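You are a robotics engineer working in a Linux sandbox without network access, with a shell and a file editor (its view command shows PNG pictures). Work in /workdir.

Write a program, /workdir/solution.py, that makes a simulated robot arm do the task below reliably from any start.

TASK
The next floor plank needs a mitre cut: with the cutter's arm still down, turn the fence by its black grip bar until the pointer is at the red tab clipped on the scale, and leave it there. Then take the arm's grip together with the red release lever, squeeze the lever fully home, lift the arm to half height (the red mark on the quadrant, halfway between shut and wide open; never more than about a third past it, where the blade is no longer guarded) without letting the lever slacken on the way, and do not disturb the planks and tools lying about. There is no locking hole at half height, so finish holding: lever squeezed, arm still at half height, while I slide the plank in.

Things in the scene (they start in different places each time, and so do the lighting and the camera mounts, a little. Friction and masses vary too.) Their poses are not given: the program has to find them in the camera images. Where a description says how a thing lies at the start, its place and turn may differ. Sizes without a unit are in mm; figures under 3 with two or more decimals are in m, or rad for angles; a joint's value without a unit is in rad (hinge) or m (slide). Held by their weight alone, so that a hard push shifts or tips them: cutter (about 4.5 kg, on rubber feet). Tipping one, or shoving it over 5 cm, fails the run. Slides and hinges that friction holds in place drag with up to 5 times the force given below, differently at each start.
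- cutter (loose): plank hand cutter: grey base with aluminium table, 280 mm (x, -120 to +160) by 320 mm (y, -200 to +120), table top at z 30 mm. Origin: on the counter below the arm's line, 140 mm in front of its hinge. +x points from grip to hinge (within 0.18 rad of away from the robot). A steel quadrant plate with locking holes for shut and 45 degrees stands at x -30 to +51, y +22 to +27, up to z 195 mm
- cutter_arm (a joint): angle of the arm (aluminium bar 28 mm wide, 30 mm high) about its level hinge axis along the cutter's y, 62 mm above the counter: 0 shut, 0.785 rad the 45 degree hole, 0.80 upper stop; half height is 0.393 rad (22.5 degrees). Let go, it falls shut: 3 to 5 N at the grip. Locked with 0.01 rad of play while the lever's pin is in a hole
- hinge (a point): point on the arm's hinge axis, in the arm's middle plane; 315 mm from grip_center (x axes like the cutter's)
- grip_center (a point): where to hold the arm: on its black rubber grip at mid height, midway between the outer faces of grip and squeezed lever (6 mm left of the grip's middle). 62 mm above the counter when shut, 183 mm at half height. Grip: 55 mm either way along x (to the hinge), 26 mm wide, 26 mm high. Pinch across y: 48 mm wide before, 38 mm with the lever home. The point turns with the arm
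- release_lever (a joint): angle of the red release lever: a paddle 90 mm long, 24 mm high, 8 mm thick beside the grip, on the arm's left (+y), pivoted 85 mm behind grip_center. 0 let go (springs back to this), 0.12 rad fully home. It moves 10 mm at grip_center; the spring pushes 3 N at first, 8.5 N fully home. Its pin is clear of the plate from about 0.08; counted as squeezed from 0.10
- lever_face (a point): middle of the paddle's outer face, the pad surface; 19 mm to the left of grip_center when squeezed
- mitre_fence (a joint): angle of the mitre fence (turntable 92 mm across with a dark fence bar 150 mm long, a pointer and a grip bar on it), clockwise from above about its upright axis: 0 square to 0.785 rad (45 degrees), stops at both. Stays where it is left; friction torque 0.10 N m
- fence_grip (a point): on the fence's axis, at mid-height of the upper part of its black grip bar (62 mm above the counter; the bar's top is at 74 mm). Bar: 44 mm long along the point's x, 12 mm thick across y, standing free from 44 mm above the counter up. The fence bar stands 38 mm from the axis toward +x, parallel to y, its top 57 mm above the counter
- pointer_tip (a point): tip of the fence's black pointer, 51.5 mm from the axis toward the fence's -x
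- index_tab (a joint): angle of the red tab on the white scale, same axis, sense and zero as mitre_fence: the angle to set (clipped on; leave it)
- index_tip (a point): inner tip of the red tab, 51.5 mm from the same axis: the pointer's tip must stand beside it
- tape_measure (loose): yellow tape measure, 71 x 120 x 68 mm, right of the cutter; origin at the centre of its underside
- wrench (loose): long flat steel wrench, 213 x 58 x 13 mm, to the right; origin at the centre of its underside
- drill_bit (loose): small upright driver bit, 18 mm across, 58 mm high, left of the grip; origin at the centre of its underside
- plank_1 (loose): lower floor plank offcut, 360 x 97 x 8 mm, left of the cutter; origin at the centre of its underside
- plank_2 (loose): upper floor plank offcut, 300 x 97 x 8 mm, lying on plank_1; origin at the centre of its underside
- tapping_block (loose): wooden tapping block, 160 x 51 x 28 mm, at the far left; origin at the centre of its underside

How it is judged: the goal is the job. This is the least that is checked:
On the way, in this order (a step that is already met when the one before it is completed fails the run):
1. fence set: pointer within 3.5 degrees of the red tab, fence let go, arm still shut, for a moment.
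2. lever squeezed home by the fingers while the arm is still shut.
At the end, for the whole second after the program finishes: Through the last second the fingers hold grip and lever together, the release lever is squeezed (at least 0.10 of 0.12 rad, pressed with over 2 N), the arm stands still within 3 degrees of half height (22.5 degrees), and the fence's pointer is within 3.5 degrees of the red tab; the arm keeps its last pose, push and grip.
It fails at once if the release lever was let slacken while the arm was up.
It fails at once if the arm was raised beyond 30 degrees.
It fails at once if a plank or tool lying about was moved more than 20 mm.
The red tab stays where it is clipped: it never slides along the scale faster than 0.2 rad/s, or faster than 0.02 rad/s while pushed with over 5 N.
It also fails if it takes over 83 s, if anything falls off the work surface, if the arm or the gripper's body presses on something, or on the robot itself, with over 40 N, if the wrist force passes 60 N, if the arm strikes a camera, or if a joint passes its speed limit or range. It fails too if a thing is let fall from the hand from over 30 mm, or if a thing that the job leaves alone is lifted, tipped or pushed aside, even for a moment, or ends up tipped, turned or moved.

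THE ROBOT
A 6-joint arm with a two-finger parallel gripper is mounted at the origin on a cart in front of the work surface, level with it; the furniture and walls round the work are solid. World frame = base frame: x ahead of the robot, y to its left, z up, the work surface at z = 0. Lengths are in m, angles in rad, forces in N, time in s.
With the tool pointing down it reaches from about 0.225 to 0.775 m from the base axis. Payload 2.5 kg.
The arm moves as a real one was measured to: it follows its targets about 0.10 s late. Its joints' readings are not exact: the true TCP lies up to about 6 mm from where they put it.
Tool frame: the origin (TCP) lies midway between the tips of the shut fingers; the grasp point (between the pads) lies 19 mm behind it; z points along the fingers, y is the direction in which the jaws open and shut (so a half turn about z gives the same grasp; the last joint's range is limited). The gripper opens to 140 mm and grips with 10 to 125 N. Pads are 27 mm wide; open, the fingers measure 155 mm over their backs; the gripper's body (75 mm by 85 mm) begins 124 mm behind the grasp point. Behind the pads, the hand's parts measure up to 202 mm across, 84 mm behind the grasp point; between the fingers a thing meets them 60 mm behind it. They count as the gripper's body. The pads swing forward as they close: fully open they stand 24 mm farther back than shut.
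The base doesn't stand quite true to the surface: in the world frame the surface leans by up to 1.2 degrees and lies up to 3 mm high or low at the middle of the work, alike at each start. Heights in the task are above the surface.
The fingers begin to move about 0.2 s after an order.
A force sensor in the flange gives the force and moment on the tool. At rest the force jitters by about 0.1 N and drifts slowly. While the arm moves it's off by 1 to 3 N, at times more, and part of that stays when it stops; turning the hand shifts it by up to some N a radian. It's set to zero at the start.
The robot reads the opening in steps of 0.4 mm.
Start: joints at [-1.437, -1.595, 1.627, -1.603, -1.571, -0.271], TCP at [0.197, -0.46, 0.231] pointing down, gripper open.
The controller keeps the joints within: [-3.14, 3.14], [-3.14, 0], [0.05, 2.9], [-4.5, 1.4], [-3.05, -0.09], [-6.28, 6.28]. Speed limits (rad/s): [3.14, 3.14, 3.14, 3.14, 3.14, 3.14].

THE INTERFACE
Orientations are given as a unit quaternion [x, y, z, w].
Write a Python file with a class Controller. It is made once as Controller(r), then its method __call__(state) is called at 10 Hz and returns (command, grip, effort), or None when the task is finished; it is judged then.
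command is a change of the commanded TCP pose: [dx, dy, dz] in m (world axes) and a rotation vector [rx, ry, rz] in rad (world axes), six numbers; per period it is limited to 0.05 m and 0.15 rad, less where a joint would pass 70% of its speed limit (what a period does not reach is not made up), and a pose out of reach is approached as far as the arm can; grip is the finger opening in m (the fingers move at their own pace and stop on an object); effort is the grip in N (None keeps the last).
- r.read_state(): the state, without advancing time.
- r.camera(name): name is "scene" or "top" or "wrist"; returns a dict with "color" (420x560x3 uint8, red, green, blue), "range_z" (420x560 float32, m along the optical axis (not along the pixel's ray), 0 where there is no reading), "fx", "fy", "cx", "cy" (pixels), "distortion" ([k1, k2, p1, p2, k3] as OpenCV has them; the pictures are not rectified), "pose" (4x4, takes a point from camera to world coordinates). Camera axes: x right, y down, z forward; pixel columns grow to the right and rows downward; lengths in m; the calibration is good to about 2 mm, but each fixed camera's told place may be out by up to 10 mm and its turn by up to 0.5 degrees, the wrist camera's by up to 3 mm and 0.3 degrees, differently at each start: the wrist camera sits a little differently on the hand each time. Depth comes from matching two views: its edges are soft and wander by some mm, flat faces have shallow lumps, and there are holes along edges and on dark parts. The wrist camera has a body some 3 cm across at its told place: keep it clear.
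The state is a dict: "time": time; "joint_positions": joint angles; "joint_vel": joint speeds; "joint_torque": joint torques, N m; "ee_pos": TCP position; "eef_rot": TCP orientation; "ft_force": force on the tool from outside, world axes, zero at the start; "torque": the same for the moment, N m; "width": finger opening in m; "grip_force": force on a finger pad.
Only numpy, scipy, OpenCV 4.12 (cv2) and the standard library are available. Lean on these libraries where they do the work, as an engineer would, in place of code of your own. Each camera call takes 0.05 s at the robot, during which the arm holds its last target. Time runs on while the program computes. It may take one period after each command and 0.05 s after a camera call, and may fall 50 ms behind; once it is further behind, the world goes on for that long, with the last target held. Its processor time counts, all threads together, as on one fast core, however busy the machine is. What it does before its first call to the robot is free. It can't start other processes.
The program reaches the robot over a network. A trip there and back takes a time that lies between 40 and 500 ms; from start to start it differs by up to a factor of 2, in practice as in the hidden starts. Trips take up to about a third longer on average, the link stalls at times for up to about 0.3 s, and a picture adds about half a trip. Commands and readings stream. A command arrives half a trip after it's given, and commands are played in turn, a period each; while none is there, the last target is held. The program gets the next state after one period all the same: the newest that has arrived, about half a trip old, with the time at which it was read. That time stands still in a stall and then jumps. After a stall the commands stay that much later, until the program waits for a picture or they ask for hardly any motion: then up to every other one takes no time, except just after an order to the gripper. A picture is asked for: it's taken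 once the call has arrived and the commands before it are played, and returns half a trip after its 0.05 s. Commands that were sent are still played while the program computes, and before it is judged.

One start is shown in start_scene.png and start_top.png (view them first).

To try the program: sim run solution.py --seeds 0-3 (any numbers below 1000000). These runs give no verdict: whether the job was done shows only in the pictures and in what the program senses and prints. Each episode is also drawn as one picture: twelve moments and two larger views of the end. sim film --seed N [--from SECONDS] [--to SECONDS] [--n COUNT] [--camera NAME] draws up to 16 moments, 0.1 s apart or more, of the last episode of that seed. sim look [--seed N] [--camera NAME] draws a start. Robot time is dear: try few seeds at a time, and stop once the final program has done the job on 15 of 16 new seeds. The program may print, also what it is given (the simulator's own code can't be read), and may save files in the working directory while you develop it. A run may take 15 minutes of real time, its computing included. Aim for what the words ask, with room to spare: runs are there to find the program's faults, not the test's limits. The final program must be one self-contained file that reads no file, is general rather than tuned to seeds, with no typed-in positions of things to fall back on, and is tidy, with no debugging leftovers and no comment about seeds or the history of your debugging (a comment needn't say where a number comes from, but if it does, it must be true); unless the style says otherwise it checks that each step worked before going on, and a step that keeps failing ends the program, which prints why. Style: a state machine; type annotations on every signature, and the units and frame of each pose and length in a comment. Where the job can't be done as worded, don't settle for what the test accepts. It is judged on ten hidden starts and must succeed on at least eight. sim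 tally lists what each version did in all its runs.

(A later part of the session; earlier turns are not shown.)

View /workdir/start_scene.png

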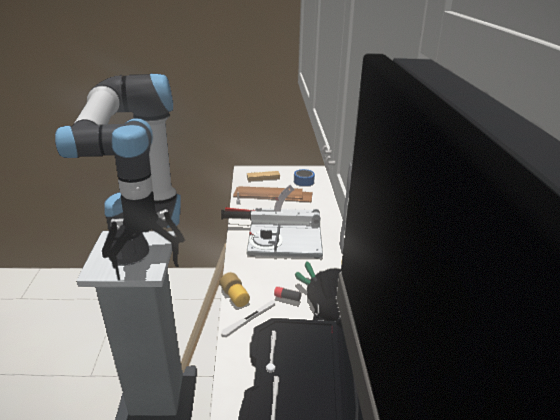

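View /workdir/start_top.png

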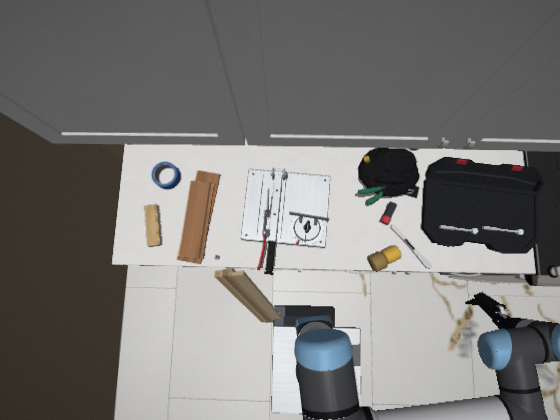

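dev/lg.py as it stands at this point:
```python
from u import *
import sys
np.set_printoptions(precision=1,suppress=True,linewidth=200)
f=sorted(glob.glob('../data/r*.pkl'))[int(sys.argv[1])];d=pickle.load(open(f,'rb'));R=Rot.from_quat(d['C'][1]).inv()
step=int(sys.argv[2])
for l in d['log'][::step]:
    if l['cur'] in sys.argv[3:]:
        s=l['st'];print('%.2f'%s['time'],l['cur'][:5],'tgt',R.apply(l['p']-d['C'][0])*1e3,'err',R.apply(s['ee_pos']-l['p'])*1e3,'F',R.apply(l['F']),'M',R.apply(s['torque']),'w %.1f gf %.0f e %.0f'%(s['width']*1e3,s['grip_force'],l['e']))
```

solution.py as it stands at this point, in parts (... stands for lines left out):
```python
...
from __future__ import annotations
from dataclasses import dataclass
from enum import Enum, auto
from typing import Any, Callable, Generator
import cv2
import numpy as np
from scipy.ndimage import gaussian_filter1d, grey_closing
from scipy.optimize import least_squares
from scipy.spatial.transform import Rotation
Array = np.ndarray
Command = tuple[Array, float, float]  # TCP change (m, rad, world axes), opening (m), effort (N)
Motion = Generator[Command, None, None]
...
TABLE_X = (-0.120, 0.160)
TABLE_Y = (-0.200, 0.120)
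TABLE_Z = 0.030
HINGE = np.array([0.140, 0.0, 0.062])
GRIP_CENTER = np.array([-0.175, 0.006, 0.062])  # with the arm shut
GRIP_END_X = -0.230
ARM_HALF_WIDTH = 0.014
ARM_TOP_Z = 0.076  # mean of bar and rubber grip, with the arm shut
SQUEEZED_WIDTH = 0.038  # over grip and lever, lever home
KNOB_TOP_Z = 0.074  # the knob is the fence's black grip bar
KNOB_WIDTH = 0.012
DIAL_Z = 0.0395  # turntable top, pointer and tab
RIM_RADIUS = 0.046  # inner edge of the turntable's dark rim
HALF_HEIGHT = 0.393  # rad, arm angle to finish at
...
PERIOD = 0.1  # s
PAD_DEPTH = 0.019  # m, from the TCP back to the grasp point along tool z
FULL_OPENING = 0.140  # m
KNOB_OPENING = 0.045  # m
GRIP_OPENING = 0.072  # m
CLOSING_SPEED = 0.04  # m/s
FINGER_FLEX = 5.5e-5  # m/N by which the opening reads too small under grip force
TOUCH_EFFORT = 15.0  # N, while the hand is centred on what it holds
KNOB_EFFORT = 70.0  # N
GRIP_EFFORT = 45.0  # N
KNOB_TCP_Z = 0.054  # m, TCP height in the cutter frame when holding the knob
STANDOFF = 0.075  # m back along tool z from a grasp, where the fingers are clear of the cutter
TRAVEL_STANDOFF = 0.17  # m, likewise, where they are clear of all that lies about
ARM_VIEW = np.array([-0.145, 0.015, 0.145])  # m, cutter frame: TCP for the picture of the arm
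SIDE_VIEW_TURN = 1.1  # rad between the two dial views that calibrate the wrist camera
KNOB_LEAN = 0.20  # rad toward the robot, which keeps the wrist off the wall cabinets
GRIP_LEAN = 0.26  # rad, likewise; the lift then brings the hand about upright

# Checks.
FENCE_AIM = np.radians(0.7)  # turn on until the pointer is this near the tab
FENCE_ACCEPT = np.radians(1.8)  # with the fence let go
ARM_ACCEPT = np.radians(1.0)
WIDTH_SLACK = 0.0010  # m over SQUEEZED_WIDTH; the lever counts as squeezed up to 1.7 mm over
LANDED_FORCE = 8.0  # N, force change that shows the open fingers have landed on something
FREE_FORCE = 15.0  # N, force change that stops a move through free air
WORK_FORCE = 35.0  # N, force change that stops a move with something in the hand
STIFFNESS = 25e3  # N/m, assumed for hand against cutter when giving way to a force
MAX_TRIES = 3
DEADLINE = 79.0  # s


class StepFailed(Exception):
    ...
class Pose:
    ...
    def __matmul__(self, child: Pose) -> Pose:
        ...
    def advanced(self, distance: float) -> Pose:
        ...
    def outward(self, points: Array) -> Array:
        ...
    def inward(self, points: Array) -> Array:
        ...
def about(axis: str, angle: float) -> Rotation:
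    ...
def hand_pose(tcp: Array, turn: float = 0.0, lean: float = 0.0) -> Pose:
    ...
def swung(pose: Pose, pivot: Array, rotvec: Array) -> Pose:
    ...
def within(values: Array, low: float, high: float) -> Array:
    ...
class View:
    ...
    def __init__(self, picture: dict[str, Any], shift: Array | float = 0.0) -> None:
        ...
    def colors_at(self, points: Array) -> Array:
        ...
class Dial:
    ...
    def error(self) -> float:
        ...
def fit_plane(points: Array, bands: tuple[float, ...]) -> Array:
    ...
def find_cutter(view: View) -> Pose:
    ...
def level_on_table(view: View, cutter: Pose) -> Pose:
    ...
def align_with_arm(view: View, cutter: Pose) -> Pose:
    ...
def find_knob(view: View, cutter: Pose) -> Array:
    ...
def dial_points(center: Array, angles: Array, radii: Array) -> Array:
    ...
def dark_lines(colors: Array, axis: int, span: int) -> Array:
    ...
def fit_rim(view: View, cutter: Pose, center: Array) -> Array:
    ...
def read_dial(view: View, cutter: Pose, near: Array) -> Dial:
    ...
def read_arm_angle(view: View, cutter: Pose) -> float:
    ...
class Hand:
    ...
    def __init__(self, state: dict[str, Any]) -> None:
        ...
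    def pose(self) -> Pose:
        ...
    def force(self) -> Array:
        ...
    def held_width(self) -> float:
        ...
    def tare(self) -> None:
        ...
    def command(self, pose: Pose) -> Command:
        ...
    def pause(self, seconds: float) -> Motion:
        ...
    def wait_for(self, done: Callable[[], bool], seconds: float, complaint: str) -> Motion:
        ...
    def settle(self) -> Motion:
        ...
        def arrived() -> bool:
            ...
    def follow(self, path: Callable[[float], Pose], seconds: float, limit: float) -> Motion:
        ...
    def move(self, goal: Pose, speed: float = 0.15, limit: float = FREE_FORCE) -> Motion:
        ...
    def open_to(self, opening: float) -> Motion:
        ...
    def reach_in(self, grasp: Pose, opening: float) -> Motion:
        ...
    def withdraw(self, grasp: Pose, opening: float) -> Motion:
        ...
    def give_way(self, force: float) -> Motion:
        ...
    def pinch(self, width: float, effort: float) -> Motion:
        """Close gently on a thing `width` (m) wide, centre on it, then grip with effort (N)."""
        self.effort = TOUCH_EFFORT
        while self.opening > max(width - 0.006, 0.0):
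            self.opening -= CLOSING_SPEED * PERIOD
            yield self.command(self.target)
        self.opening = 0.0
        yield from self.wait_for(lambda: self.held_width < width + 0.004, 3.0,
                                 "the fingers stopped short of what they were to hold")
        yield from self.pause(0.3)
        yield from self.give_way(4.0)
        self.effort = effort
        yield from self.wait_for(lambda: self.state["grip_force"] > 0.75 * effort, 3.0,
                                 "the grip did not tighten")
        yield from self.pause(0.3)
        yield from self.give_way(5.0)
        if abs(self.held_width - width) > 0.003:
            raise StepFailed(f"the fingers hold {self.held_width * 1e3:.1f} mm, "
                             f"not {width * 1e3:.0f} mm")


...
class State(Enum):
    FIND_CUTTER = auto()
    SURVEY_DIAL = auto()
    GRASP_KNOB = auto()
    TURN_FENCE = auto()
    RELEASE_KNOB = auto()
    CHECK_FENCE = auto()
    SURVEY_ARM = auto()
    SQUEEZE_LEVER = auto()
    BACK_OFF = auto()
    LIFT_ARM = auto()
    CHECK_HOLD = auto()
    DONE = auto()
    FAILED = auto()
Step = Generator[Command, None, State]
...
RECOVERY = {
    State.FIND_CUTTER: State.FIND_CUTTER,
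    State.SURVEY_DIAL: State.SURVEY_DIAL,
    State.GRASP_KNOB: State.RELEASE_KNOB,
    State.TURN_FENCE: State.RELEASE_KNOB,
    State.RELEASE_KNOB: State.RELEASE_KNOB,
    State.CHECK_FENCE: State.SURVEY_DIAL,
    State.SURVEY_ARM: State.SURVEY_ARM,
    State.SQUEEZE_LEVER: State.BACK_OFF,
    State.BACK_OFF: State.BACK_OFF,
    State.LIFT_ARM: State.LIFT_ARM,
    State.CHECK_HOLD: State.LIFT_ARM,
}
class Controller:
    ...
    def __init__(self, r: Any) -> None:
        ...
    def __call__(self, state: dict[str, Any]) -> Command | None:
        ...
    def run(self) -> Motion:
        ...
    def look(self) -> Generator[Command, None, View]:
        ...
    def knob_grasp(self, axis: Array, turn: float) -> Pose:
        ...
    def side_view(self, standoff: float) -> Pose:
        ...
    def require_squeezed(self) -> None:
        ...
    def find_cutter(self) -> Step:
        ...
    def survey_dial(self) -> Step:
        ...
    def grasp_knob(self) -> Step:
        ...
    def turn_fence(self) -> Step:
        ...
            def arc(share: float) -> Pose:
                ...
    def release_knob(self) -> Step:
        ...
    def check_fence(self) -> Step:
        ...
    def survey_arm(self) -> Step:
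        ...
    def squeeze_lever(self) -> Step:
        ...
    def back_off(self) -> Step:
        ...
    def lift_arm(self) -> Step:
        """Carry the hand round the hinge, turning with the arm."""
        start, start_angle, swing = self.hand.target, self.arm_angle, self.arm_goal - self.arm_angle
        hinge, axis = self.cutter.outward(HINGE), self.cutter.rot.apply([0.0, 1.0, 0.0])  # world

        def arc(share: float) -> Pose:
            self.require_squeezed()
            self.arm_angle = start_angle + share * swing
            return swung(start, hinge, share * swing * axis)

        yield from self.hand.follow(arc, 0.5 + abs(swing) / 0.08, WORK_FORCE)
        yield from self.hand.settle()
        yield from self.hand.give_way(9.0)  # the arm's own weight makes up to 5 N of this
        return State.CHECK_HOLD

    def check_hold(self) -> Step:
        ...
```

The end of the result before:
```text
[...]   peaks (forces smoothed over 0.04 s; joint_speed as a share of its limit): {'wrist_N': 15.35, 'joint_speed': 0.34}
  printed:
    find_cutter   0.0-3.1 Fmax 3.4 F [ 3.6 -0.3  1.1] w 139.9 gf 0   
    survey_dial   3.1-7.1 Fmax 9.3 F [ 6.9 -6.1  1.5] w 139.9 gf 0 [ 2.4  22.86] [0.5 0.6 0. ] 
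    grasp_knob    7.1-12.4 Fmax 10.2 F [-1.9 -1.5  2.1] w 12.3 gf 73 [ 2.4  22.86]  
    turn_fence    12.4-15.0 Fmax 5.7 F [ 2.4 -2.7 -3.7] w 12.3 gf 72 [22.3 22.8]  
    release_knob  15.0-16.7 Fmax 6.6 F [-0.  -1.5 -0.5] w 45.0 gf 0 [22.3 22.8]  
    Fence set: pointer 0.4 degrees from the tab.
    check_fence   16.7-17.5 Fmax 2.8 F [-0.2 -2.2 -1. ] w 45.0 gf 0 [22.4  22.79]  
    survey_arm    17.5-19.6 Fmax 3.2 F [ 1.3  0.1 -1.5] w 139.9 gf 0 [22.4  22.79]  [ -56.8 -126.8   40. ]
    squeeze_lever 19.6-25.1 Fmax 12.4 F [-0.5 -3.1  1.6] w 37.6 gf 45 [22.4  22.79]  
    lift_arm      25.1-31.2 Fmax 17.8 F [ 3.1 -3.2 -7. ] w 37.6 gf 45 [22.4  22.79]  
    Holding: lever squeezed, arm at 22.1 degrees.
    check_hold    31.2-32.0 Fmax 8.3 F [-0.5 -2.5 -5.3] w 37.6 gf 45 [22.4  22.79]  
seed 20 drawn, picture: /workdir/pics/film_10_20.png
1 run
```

```bash
cd /workdir/dev; python3 lg.py 0 1 grasp_knob | tail -32;  python3 lg.py 0 1 squeeze_lever | tail -32; python3 lg.py 2 1 squeeze_lever | tail -32; python3 lg.py 3 3 lift_arm; cd ..; sim film --seed 11 --from 24 --to 38 --n 8 --camera wrist
```

View /workdir/pics/film_7_11.png

```text
10.01 grasp tgt [ -58.6 -126.3   63.1] err [-3.8  0.1 18.9] F [0.3 0.2 0.8] M [-0.   0.4 -0. ] w 45.0 gf 0 e 15
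10.11 grasp tgt [ -58.  -126.3   59.8] err [-3.3  0.1 16.6] F [0.7 0.3 0.9] M [-0.   0.4 -0.1] w 45.0 gf 0 e 15
10.21 grasp tgt [ -57.5 -126.3   57.4] err [-2.8  0.1 13.8] F [ 0.9 -0.6  0.4] M [-0.   0.4 -0. ] w 45.0 gf 0 e 15
10.31 grasp tgt [ -57.2 -126.3   55.9] err [-2.1  0.  10.6] F [ 0.6 -0.3  0.5] M [-0.   0.4 -0.1] w 45.0 gf 0 e 15
10.41 grasp tgt [ -57.1 -126.3   55.4] err [-1.5  0.   7.2] F [ 0.2 -0.2  0.4] M [-0.   0.4 -0. ] w 45.0 gf 0 e 15
10.51 grasp tgt [ -57.1 -126.3   55.4] err [-0.9  0.   4. ] F [0.7 0.2 0.6] M [-0.   0.4 -0.1] w 45.0 gf 0 e 15
10.61 grasp tgt [ -57.1 -126.3   55.4] err [-0.4  0.   1.8] F [ 0.3 -0.1  0.5] M [-0.   0.4 -0. ] w 45.0 gf 0 e 15
10.71 grasp tgt [ -57.1 -126.3   55.4] err [-0.2 -0.   0.5] F [ 0.3 -0.3  0.4] M [-0.   0.4 -0. ] w 45.0 gf 0 e 15
10.81 grasp tgt [ -57.1 -126.3   55.4] err [-0.1  0.   0. ] F [0. 0. 0.] M [-0.   0.4 -0. ] w 45.0 gf 0 e 15
10.91 grasp tgt [ -57.1 -126.3   55.4] err [-0. -0. -0.] F [0.2 0.2 0.2] M [-0.   0.4 -0.1] w 45.0 gf 0 e 15
11.01 grasp tgt [ -57.1 -126.3   55.4] err [-0.  0. -0.] F [0.1 0.  0. ] M [-0.   0.4 -0.1] w 45.0 gf 0 e 15
11.11 grasp tgt [ -57.1 -126.3   55.4] err [-0. -0. -0.] F [0.1 0.2 0. ] M [-0.   0.4 -0.1] w 45.0 gf 0 e 15
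11.21 grasp tgt [ -57.1 -126.3   55.4] err [-0.  0. -0.] F [0.1 0.1 0.1] M [-0.   0.4 -0.1] w 44.2 gf 0 e 15
11.31 grasp tgt [ -57.1 -126.3   55.4] err [-0.  0. -0.] F [0.2 0.1 0.1] M [-0.   0.4 -0. ] w 40.1 gf 0 e 15
11.41 grasp tgt [ -57.1 -126.3   55.4] err [-0.  0. -0.] F [0.2 0.  0.3] M [-0.   0.4 -0.1] w 36.3 gf 0 e 15
11.51 grasp tgt [ -57.1 -126.3   55.4] err [ 0. -0. -0.] F [0.3 0.1 0.2] M [-0.   0.4 -0. ] w 32.1 gf 0 e 15
11.61 grasp tgt [ -57.1 -126.3   55.4] err [-0.  0. -0.] F [0.2 0.1 0.2] M [-0.   0.4 -0. ] w 28.0 gf 0 e 15
11.71 grasp tgt [ -57.1 -126.3   55.4] err [-0.  0. -0.] F [0.2 0.1 0.3] M [-0.   0.4 -0. ] w 24.2 gf 0 e 15
11.81 grasp tgt [ -57.1 -126.3   55.4] err [-0.  0.  0.] F [0.1 0.2 0.3] M [-0.   0.4 -0. ] w 20.0 gf 0 e 15
11.91 grasp tgt [ -57.1 -126.3   55.4] err [-0.  0. -0.] F [0.1 0.  0.2] M [-0.   0.4 -0. ] w 16.3 gf 0 e 15
12.01 grasp tgt [ -57.1 -126.3   55.4] err [-0.  0. -0.] F [-1.1  0.7  2.4] M [-0.5  0.6 -0.2] w 12.1 gf 2 e 15
12.11 grasp tgt [ -57.1 -126.3   55.4] err [-0.  -0.2  0.1] F [-1.8 -1.4  3.1] M [-0.6  0.9 -0.2] w 11.3 gf 16 e 15
12.21 grasp tgt [ -57.1 -126.3   55.4] err [-0.  -0.2  0.1] F [-1.9 -1.1  3.1] M [-0.6  0.9 -0.2] w 11.3 gf 16 e 15
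12.31 grasp tgt [ -57.1 -126.3   55.4] err [-0.  -0.1  0.1] F [-1.7 -1.4  3. ] M [-0.6  0.9 -0.2] w 11.3 gf 16 e 70
12.41 grasp tgt [ -57.1 -126.3   55.4] err [-0.  -0.2  0.1] F [-1.9 -1.2  3.1] M [-0.6  0.9 -0.3] w 11.3 gf 16 e 70
12.51 grasp tgt [ -57.1 -126.3   55.4] err [ 0.  -0.1  0.1] F [-15.3  -3.3  29.6] M [-1.2  3.5 -0.4] w 8.3 gf 68 e 70
12.61 grasp tgt [ -57.1 -126.3   55.4] err [-0.  -0.1  0.3] F [-6.3 -2.3  9.1] M [-0.9  1.9 -0.3] w 8.3 gf 73 e 70
12.71 grasp tgt [ -57.1 -126.3   55.4] err [-0.  -0.1  0.3] F [-6.3 -2.1  9.3] M [-0.9  1.9 -0.3] w 8.3 gf 73 e 70
12.81 grasp tgt [ -57.2 -126.5   55.7] err [ 0.1 -0.  -0.1] F [-6.4 -2.3  9.3] M [-0.9  1.9 -0.3] w 8.3 gf 73 e 70
12.91 grasp tgt [ -57.3 -126.5   55.9] err [ 0.2  0.  -0.2] F [-6.5 -2.2  9.4] M [-0.9  1.9 -0.3] w 8.3 gf 73 e 70
13.01 grasp tgt [ -57.3 -126.5   55.9] err [ 0.2  0.1 -0.3] F [-6.5 -2.1  9.4] M [-0.9  1.9 -0.3] w 8.3 gf 73 e 70
13.11 grasp tgt [ -57.3 -126.5   55.9] err [ 0.2  0.  -0.2] F [-3.  -1.1  4.6] M [-0.5  1.1 -0.2] w 8.3 gf 72 e 70
26.27 squee tgt [-170.1    6.    43.6] err [-0.1 -0.   0. ] F [0. 0. 0.] M [-0.   0.5 -0.1] w 71.8 gf 0 e 15
26.38 squee tgt [-170.1    6.    43.6] err [-0. -0. -0.] F [ 0.3  0.1 -0.1] M [-0.   0.5 -0. ] w 71.8 gf 0 e 15
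26.48 squee tgt [-170.1    6.    43.6] err [-0. -0. -0.] F [0.1 0.2 0. ] M [-0.   0.5 -0. ] w 71.8 gf 0 e 15
26.57 squee tgt [-170.1    6.    43.6] err [-0.  0. -0.] F [0.2 0.1 0.1] M [-0.   0.5 -0.1] w 71.8 gf 0 e 15
26.68 squee tgt [-170.1    6.    43.6] err [-0.  0. -0.] F [0.1 0.2 0. ] M [-0.   0.5 -0.1] w 71.1 gf 0 e 15
26.77 squee tgt [-170.1    6.    43.6] err [-0.  0. -0.] F [ 0.2  0.2 -0.1] M [-0.   0.5 -0.1] w 67.3 gf 0 e 15
26.88 squee tgt [-170.1    6.    43.6] err [-0.  0. -0.] F [ 0.4  0.3 -0.1] M [-0.   0.5 -0.1] w 63.1 gf 0 e 15
26.98 squee tgt [-170.1    6.    43.6] err [-0.  0. -0.] F [-0.1  1.2  0.2] M [0.5 0.6 0.1] w 59.0 gf 1 e 15
27.07 squee tgt [-170.1    6.    43.6] err [-0.1  0.5  0.2] F [-1.7  4.6  2.2] M [1.3 0.9 0.3] w 55.2 gf 2 e 15
27.18 squee tgt [-170.1    6.    43.6] err [-0.   0.7  0.3] F [-1.9  5.4  3. ] M [1.5 0.9 0.3] w 51.0 gf 2 e 15
27.27 squee tgt [-170.1    6.    43.6] err [0.  0.8 0.4] F [-2.   6.   3.9] M [1.7 0.9 0.4] w 47.2 gf 2 e 15
27.38 squee tgt [-170.1    6.    43.6] err [0.  0.9 0.5] F [-2.3  6.6  4.5] M [1.9 0.9 0.5] w 43.1 gf 3 e 15
27.48 squee tgt [-170.1    6.    43.6] err [0.1 0.2 0.5] F [-13.2 -10.1  22.4] M [-3.9  2.9 -1.2] w 39.7 gf 13 e 15
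27.57 squee tgt [-170.1    6.    43.6] err [ 0.1 -0.4  0.5] F [-11.8 -10.3  20.1] M [-3.6  2.6 -1.2] w 38.2 gf 13 e 15
27.68 squee tgt [-170.1    6.    43.6] err [ 0.1 -0.4  0.5] F [-11.6 -10.5  20. ] M [-3.6  2.6 -1.2] w 38.2 gf 13 e 15
27.77 squee tgt [-170.3    5.6   44.3] err [ 0.3 -0.  -0.1] F [-11.9 -10.2  20. ] M [-3.6  2.6 -1.2] w 38.2 gf 13 e 15
27.88 squee tgt [-170.4    5.4   44.6] err [ 0.4  0.2 -0.5] F [-11.8 -10.2  19.9] M [-3.6  2.6 -1.2] w 38.2 gf 13 e 15
27.98 squee tgt [-170.4    5.3   44.8] err [ 0.4  0.3 -0.6] F [-11.8 -10.2  20. ] M [-3.6  2.6 -1.2] w 38.2 gf 13 e 15
28.07 squee tgt [-170.4    5.1   44.8] err [ 0.3  0.2 -0.5] F [-8.  -9.9 14.3] M [-3.3  1.9 -1.1] w 37.8 gf 14 e 15
28.18 squee tgt [-170.3    5.    44.7] err [ 0.1  0.1 -0.2] F [ 0.2 -4.7  2.5] M [-1.6  0.5 -0.5] w 37.4 gf 15 e 15
28.27 squee tgt [-170.1    4.9   44.6] err [-0.  0.  0.] F [ 4.3 -1.7 -3.6] M [-0.6 -0.4 -0.2] w 37.4 gf 15 e 15
28.38 squee tgt [-170.     4.9   44.5] err [-0.1 -0.   0.2] F [ 5.8  0.  -5.7] M [-0.1 -0.7 -0.1] w 37.4 gf 15 e 15
28.48 squee tgt [-170.     4.9   44.5] err [-0.1 -0.   0.2] F [ 4.7  0.8 -4.8] M [ 0.1 -0.4 -0. ] w 37.4 gf 15 e 15
28.57 squee tgt [-170.     4.9   44.5] err [-0.1 -0.   0.1] F [ 2.   0.6 -1.7] M [-0.   0.1 -0.1] w 37.4 gf 15 e 45
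28.68 squee tgt [-170.     4.9   44.5] err [-0.1 -0.   0.1] F [-0.5 -0.2  1.1] M [-0.3  0.7 -0.2] w 37.4 gf 16 e 45
28.77 squee tgt [-170.     4.9   44.5] err [-0.1 -0.1  0.1] F [-12.5 -15.8  19.1] M [-4.7  2.9 -1.3] w 35.5 gf 46 e 45
28.88 squee tgt [-170.     4.9   44.5] err [-0.1 -0.3  0.1] F [-6.5 -5.3  9.7] M [-1.9  1.8 -0.6] w 35.5 gf 43 e 45
28.98 squee tgt [-170.     4.9   44.5] err [-0.1 -0.3  0.1] F [-6.6 -5.2  9.5] M [-1.9  1.8 -0.6] w 35.5 gf 43 e 45
29.07 squee tgt [-170.2    4.7   44.8] err [ 0.1 -0.  -0.1] F [-6.6 -5.4  9.5] M [-1.9  1.8 -0.5] w 35.5 gf 43 e 45
29.18 squee tgt [-170.3    4.6   44.9] err [ 0.2  0.1 -0.2] F [-6.4 -5.4  9.4] M [-1.9  1.8 -0.5] w 35.5 gf 43 e 45
29.27 squee tgt [-170.3    4.5   45. ] err [ 0.2  0.2 -0.3] F [-6.7 -5.2  9.5] M [-1.9  1.8 -0.5] w 35.5 gf 43 e 45
29.38 squee tgt [-170.3    4.5   44.9] err [ 0.2  0.1 -0.2] F [-3.3 -3.6  5.3] M [-1.3  1.2 -0.4] w 35.5 gf 44 e 45
25.06 squee tgt [-170.1    6.    43.6] err [-0. -0. -0.] F [0.1 0.  0.1] M [-0.1  0.5  0.2] w 71.8 gf 0 e 15
25.16 squee tgt [-170.1    6.    43.6] err [-0.  0. -0.] F [-0.   0.1  0.3] M [-0.1  0.5  0.2] w 71.8 gf 0 e 15
25.26 squee tgt [-170.1    6.    43.6] err [ 0. -0. -0.] F [-0.2  0.1  0.1] M [-0.1  0.5  0.2] w 71.8 gf 0 e 15
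25.36 squee tgt [-170.1    6.    43.6] err [ 0. -0. -0.] F [-0.  0.  0.] M [-0.1  0.5  0.2] w 68.0 gf 0 e 15
25.46 squee tgt [-170.1    6.    43.6] err [-0.  0. -0.] F [ 0.1 -0.1  0.1] M [-0.1  0.5  0.2] w 64.3 gf 0 e 15
25.56 squee tgt [-170.1    6.    43.6] err [-0. -0. -0.] F [ 0.   0.1 -0. ] M [-0.1  0.5  0.2] w 60.1 gf 0 e 15
25.66 squee tgt [-170.1    6.    43.6] err [-0.   0.3  0.1] F [-0.9  3.5  1.2] M [0.9 0.7 0.5] w 56.3 gf 1 e 15
25.76 squee tgt [-170.1    6.    43.6] err [-0.1  0.6  0.3] F [-2.3  4.4  3. ] M [1.2 0.9 0.6] w 52.2 gf 2 e 15
25.86 squee tgt [-170.1    6.    43.6] err [-0.1  0.8  0.4] F [-2.6  4.7  3.9] M [1.5 1.  0.6] w 48.4 gf 2 e 15
25.96 squee tgt [-170.1    6.    43.6] err [-0.   0.9  0.6] F [-2.8  5.5  4.3] M [1.7 1.  0.7] w 44.2 gf 3 e 15
26.06 squee tgt [-170.1    6.    43.6] err [-0.   0.   0.5] F [-10.   -7.8  17.1] M [-2.7  2.1 -0.6] w 40.4 gf 11 e 15
26.16 squee tgt [-170.1    6.    43.6] err [-0.  -0.3  0.6] F [-12.1 -12.1  20.2] M [-4.   2.4 -1. ] w 39.3 gf 13 e 15
26.26 squee tgt [-170.1    6.    43.6] err [-0.  -0.4  0.6] F [-12.  -11.9  19.6] M [-3.9  2.4 -0.9] w 39.3 gf 13 e 15
26.36 squee tgt [-170.4    5.6   44.3] err [ 0.2  0.1 -0.1] F [-11.5 -12.   19.5] M [-3.9  2.4 -0.9] w 39.3 gf 13 e 15
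26.46 squee tgt [-170.5    5.4   44.7] err [ 0.3  0.3 -0.4] F [-11.7 -11.9  19.5] M [-3.9  2.4 -0.9] w 39.3 gf 13 e 15
26.56 squee tgt [-170.6    5.3   44.8] err [ 0.4  0.4 -0.6] F [-11.7 -11.9  19.4] M [-3.9  2.4 -0.9] w 39.3 gf 13 e 15
26.66 squee tgt [-170.6    5.2   44.9] err [ 0.4  0.4 -0.7] F [-11.3 -12.2  18.4] M [-3.9  2.2 -0.9] w 39.3 gf 13 e 15
26.76 squee tgt [-170.5    4.9   44.9] err [ 0.3  0.2 -0.5] F [ -6.4 -11.9  11.5] M [-3.7  1.4 -0.9] w 38.2 gf 14 e 15
26.86 squee tgt [-170.5    4.6   44.9] err [ 0.2  0.1 -0.2] F [-2.8 -8.9  4.9] M [-2.7  0.6 -0.6] w 37.4 gf 14 e 15
26.96 squee tgt [-170.4    4.5   44.8] err [ 0.1  0.1 -0.1] F [ 0.3 -6.4  0.8] M [-1.8  0.1 -0.3] w 37.4 gf 15 e 15
27.06 squee tgt [-170.3    4.4   44.8] err [-0.   0.1 -0. ] F [ 1.4 -5.  -0.9] M [-1.4 -0.1 -0.2] w 37.4 gf 15 e 15
27.16 squee tgt [-170.3    4.4   44.7] err [-0.   0.1  0.1] F [ 1.6 -2.8 -2.4] M [-0.7 -0.1  0. ] w 37.0 gf 15 e 15
27.26 squee tgt [-170.3    4.4   44.7] err [-0.   0.   0.1] F [ 1.4 -1.2 -2.7] M [-0.3 -0.   0.1] w 37.0 gf 15 e 45
27.36 squee tgt [-170.3    4.4   44.7] err [-0. -0.  0.] F [ 0.4 -0.8 -1.8] M [-0.1  0.2  0.2] w 37.0 gf 15 e 45
27.46 squee tgt [-170.3    4.4   44.7] err [ 0. -0.  0.] F [-0.1 -0.4 -1. ] M [-0.1  0.4  0.2] w 37.0 gf 15 e 45
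27.56 squee tgt [-170.3    4.4   44.7] err [ 0.  -0.2  0.1] F [-4.2 -5.4  6.1] M [-1.7  1.1 -0.1] w 35.2 gf 44 e 45
27.66 squee tgt [-170.3    4.4   44.7] err [-0.  -0.2  0.2] F [-4.1 -5.2  5.8] M [-1.6  1.1 -0.1] w 35.2 gf 44 e 45
27.76 squee tgt [-170.3    4.4   44.7] err [ 0.  -0.2  0.2] F [-4.  -5.2  5.8] M [-1.6  1.1 -0.1] w 35.2 gf 44 e 45
27.86 squee tgt [-170.4    4.2   44.9] err [ 0.1 -0.  -0. ] F [-3.9 -5.4  5.8] M [-1.6  1.1 -0.1] w 35.2 gf 44 e 45
27.96 squee tgt [-170.4    4.1   45. ] err [ 0.1  0.1 -0.1] F [-4.2 -5.3  5.8] M [-1.6  1.1 -0.1] w 35.2 gf 44 e 45
28.06 squee tgt [-170.4    4.    45.1] err [ 0.1  0.1 -0.2] F [-4.  -5.3  5.6] M [-1.6  1.1 -0.1] w 35.2 gf 44 e 45
28.16 squee tgt [-170.4    4.    45.1] err [ 0.1  0.2 -0.2] F [-3.7 -5.   5.3] M [-1.5  1.  -0.1] w 35.2 gf 44 e 45
25.29 lift_ tgt [-170.1    5.7   45. ] err [ 0.1 -0.4 -0.7] F [-1.3 -2.9  1.6] M [-0.8  0.6 -0.3] w 35.2 gf 45 e 45
25.59 lift_ tgt [-170.3    5.7   47.7] err [ 0.2 -0.3 -3. ] F [ 2.5 -4.  -4.5] M [-1.1 -0.1 -0.3] w 35.2 gf 45 e 45
25.89 lift_ tgt [-170.4    5.7   52. ] err [ 0.2 -0.3 -5. ] F [ 3.  -4.4 -4.6] M [-1.1 -0.2 -0.3] w 35.2 gf 45 e 45
26.19 lift_ tgt [-170.6    5.7   57.9] err [ 0.2 -0.3 -6.9] F [ 2.8 -4.1 -5. ] M [-1.1 -0.3 -0.3] w 35.2 gf 45 e 45
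26.49 lift_ tgt [-170.6    5.7   65.2] err [ 0.1 -0.4 -8.6] F [ 4.  -4.6 -5.4] M [-1.2 -0.5 -0.3] w 35.2 gf 45 e 45
26.79 lift_ tgt [-170.4    5.7   73.6] err [ -0.1  -0.4 -10.1] F [ 4.6 -5.  -5.7] M [-1.2 -0.7 -0.3] w 35.2 gf 45 e 45
27.09 lift_ tgt [-169.9    5.7   83. ] err [ -0.4  -0.4 -11.2] F [ 5.4 -5.2 -5.9] M [-1.3 -0.9 -0.2] w 35.2 gf 45 e 45
27.39 lift_ tgt [-169.1    5.7   93. ] err [ -0.7  -0.4 -12. ] F [ 5.6 -4.9 -6.4] M [-1.3 -1.2 -0.2] w 35.2 gf 45 e 45
27.69 lift_ tgt [-167.9    5.7  103.3] err [ -1.1  -0.5 -12.4] F [ 6.7 -5.6 -6.9] M [-1.4 -1.5 -0.2] w 35.2 gf 45 e 45
27.99 lift_ tgt [-166.3    5.7  113.6] err [ -1.5  -0.5 -12.5] F [ 7.7 -6.1 -8.3] M [-1.5 -1.8 -0.1] w 35.2 gf 45 e 45
28.29 lift_ tgt [-164.4    5.7  123.6] err [ -1.8  -0.5 -12.2] F [ 8.5 -6.5 -8.6] M [-1.6 -2.1 -0. ] w 35.2 gf 45 e 45
28.59 lift_ tgt [-162.4    5.7  133. ] err [ -1.9  -0.6 -11.5] F [ 9.  -7.2 -9.2] M [-1.7 -2.4  0. ] w 35.2 gf 45 e 45
28.89 lift_ tgt [-160.3    5.7  141.5] err [ -2.   -0.6 -10.5] F [ 9.9 -7.2 -9.7] M [-1.8 -2.7  0.1] w 35.2 gf 46 e 45
29.19 lift_ tgt [-158.2    5.7  148.9] err [-1.9 -0.6 -9.2] F [ 10.1  -7.1 -10.5] M [-1.9 -3.   0.2] w 35.2 gf 46 e 45
29.49 lift_ tgt [-156.3    5.7  155. ] err [-1.6 -0.7 -7.7] F [ 10.6  -7.7 -11.1] M [-1.9 -3.2  0.2] w 35.2 gf 46 e 45
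29.79 lift_ tgt [-154.9    5.7  159.7] err [-1.2 -0.6 -5.9] F [  9.3  -7.3 -10.8] M [-1.7 -3.1  0.2] w 35.2 gf 46 e 45
30.09 lift_ tgt [-153.8    5.7  162.7] err [-0.7 -0.6 -4.1] F [  8.9  -7.4 -11.3] M [-1.8 -3.2  0.3] w 35.2 gf 46 e 45
30.39 lift_ tgt [-153.3    5.7  164.1] err [-0.  -0.6 -2.1] F [  9.8  -7.5 -11.1] M [-1.8 -3.3  0.3] w 35.2 gf 46 e 45
30.69 lift_ tgt [-153.3    5.7  164.2] err [ 0.6 -0.6 -0.5] F [  9.7  -8.  -11.6] M [-1.8 -3.3  0.3] w 35.2 gf 46 e 45
30.99 lift_ tgt [-152.3    4.8  163.7] err [-0.2  0.2  0.4] F [  9.8  -7.8 -11.8] M [-1.8 -3.5  0.3] w 35.2 gf 46 e 45
picture: /workdir/pics/part_0_11.png
```

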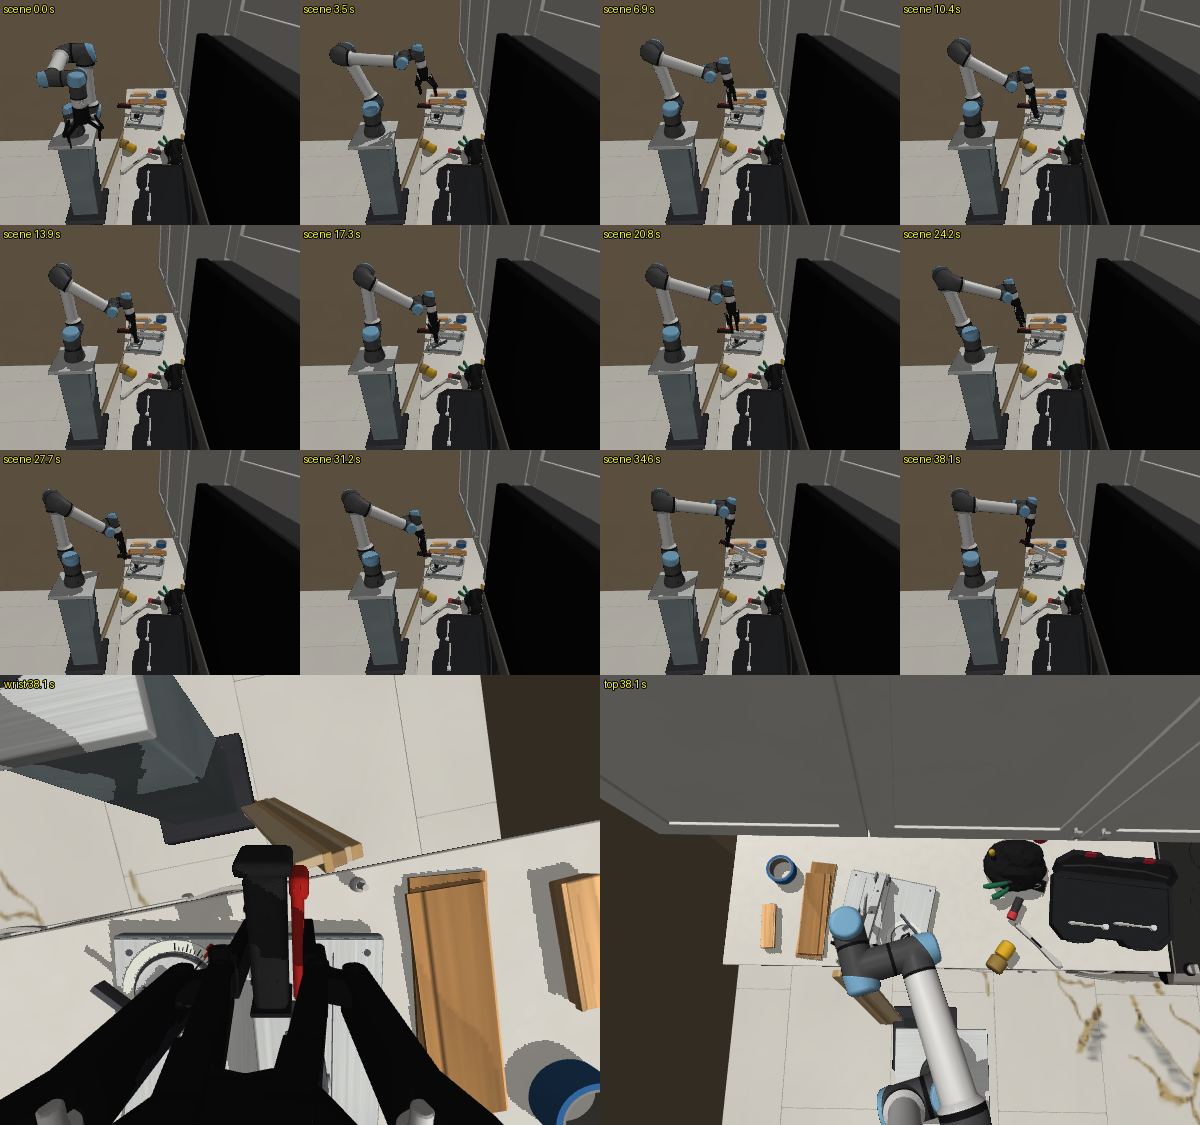

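```bash
cd /workdir; python3 - <<'E'
s=open('solution.py').read()
def rep(a,b):
    global s
    assert s.count(a)==1,(s.count(a),a)
    s=s.replace(a,b)
rep("ARM_VIEW = np.array([-0.145, 0.015, 0.145])  # m, cutter frame: TCP for the picture of the arm","ARM_VIEW = np.array([-0.145, -0.016, 0.145])  # m, cutter frame: TCP with the camera over the arm")
rep('''        self.effort = effort
''','''        for self.effort in np.linspace(TOUCH_EFFORT, effort, 7)[1:].tolist():
            yield self.command(self.target)
'''.replace("for self.effort in","for level in").replace("            yield","            self.effort = level\n            yield"))
rep('''        start, start_angle, swing =''','''        yield from self.hand.give_way(CARRY_FORCE)
        start, start_angle, swing =''')
rep("give_way(9.0)  # the arm's own weight makes up to 5 N of this","give_way(CARRY_FORCE)")
rep("FREE_FORCE = 15.0","CARRY_FORCE = 9.0  # N, left on the hand that carries the arm, whose weight makes up to 5 N\nFREE_FORCE = 15.0")
open('solution.py','w').write(s)
E
rm data/r*; cat solution.py dev/wrap.txt > dev/logged.py; cat dev/logged.py - > dev/faults.py <<'E'
_L=Controller
class Controller(_L):
    n=set()
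    def once(s,k):
        if k in s.n: return False
        s.n.add(k);return True
    def turn_fence(s):
        r=yield from _Base.turn_fence(s)
        if s.once('t'):
            st=s.hand.target
            yield from s.hand.follow(lambda u: swung(st,st.pos,u*np.array([0,0,.1])),1,35)
        return r
    def squeeze_lever(s):
        r=yield from _Base.squeeze_lever(s)
        if s.once('s'): raise StepFailed('injected')
        s.arm_goal=HALF_HEIGHT-.04
        return r
E
sim run dev/faults.py --seeds 24; sim run dev/logged.py --seeds 29
```

```text
seed 24: ran (66.56 s, 0.07 s of it while the program computed)
  peaks (forces smoothed over 0.04 s; joint_speed as a share of its limit): {'wrist_N': 23.85, 'joint_speed': 0.4}
  printed:
    find_cutter   0.0-3.6 Fmax 2.6 F [ 0.5  1.3 -0.4] w 139.9 gf 0   
    survey_dial   3.6-7.7 Fmax 4.4 F [3.3 2.1 0.2] w 139.9 gf 0 [ 2.   30.28] [-2.3  3.5  0. ] 
    grasp_knob    7.7-13.2 Fmax 9.1 F [-2.4 -0.7  3.4] w 12.6 gf 70 [ 2.   30.28]  
    turn_fence    13.2-17.3 Fmax 5.2 F [-0.5 -2.4  1.8] w 12.6 gf 70 [29.7  30.38]  
    release_knob  17.3-19.0 Fmax 3.7 F [ 1.3 -0.7 -0.5] w 45.0 gf 0 [29.7  30.38]  
    check_fence   19.0-19.8 Fmax 1.9 F [ 1.2 -0.9 -1.1] w 45.0 gf 0 [24.6  30.44]  
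    CHECK_FENCE failed, trying again: the pointer stands 5.8 degrees from the tab.
    survey_dial   20.3-26.6 Fmax 3.1 F [ 0.9 -0.1 -0.4] w 139.9 gf 0 [24.7  30.41] [-2.   3.4  0. ] 
    grasp_knob    26.6-32.3 Fmax 11.4 F [-2.2 -0.   3.3] w 12.6 gf 70 [24.7  30.41]  
    turn_fence    32.3-34.1 Fmax 4.9 F [-2.3 -0.7  3.8] w 12.6 gf 70 [29.8  30.36]  
    release_knob  34.1-35.8 Fmax 4.5 F [ 0.6 -0.6 -0. ] w 45.0 gf 0 [29.8  30.36]  
    Fence set: pointer 0.5 degrees from the tab.
    check_fence   35.8-36.6 Fmax 0.9 F [ 0.3 -0.  -0.7] w 45.0 gf 0 [29.9 30.4]  
    survey_arm    36.6-38.6 Fmax 2.3 F [-0.2  0.1 -0.3] w 139.9 gf 0 [29.9 30.4]  [ -56.4 -126.8   40. ]
    squeeze_lever 38.6-45.3 Fmax 26.5 F [-2.8 -2.7  3.1] w 37.9 gf 44 [29.9 30.4]  
    SQUEEZE_LEVER failed, trying again: injected.
    back_off      45.8-47.5 Fmax 9.7 F [ 0.9 -0.6 -0.7] w 71.8 gf 0 [29.9 30.4]  
    survey_arm    47.5-49.0 Fmax 1.5 F [ 0.1 -0.1 -1. ] w 139.9 gf 0 [29.9 30.4]  [ -56.4 -126.6   40. ]
    squeeze_lever 49.0-55.8 Fmax 27.8 F [-2.7 -2.5  3. ] w 37.9 gf 44 [29.9 30.4]  
    lift_arm      55.8-61.0 Fmax 7.1 F [-5.2 -2.3 -2.9] w 38.0 gf 45 [29.9 30.4]  
    check_hold    61.0-61.8 Fmax 6.4 F [-4.9 -2.  -3.1] w 38.0 gf 45 [29.9 30.4]  
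    CHECK_HOLD failed, trying again: the arm stands at 20.0 degrees.
    lift_arm      62.3-63.7 Fmax 7.5 F [-6.6 -2.6 -1.8] w 38.0 gf 45 [29.9 30.4]  
    Holding: lever squeezed, arm at 22.5 degrees.
    check_hold    63.7-64.5 Fmax 7.3 F [-5.9 -2.7 -2.2] w 38.0 gf 45 [29.9 30.4]  
seed 24 drawn, picture: /workdir/pics/film_11_24.png
1 run
seed 29: ran (38.5 s, 0.17 s of it while the program computed)
  peaks (forces smoothed over 0.04 s; joint_speed as a share of its limit): {'wrist_N': 28.96, 'joint_speed': 0.49}
  printed:
    find_cutter   0.0-3.5 Fmax 8.0 F [-0.3 -7.3  2.5] w 139.9 gf 0   
    survey_dial   3.5-7.8 Fmax 12.3 F [ -5.  -11.2   0.4] w 139.9 gf 0 [-0.5  21.12] [1.3 1.  0. ] 
    grasp_knob    7.8-14.0 Fmax 12.4 F [-1.6  0.1  2.5] w 12.2 gf 70 [-0.5  21.12]  
    turn_fence    14.0-16.8 Fmax 4.7 F [-3.6  0.1  1.9] w 12.2 gf 70 [20.3 20.9]  
    release_knob  16.8-18.6 Fmax 6.6 F [-1.9  0.3  0.3] w 45.0 gf 0 [20.3 20.9]  
    Fence set: pointer 0.6 degrees from the tab.
    check_fence   18.6-19.6 Fmax 2.5 F [-2.1  0.7 -0.2] w 45.0 gf 0 [20.5 21.1]  
    survey_arm    19.6-21.7 Fmax 3.0 F [-0.6 -0.1 -1. ] w 139.9 gf 0 [20.5 21.1]  [ -58.1 -126.4   40. ]
    squeeze_lever 21.7-29.4 Fmax 29.9 F [ 0.3 -1.4 -0.7] w 37.6 gf 44 [20.5 21.1]  
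    lift_arm      29.4-35.1 Fmax 7.0 F [-1.1  0.5 -5.6] w 37.6 gf 45 [20.5 21.1]  
    Holding: lever squeezed, arm at 22.3 degrees.
    check_hold    35.1-36.1 Fmax 6.0 F [-0.7  0.8 -5.9] w 37.6 gf 45 [20.5 21.1]  
seed 29 drawn, picture: /workdir/pics/film_12_29.png
1 run
```

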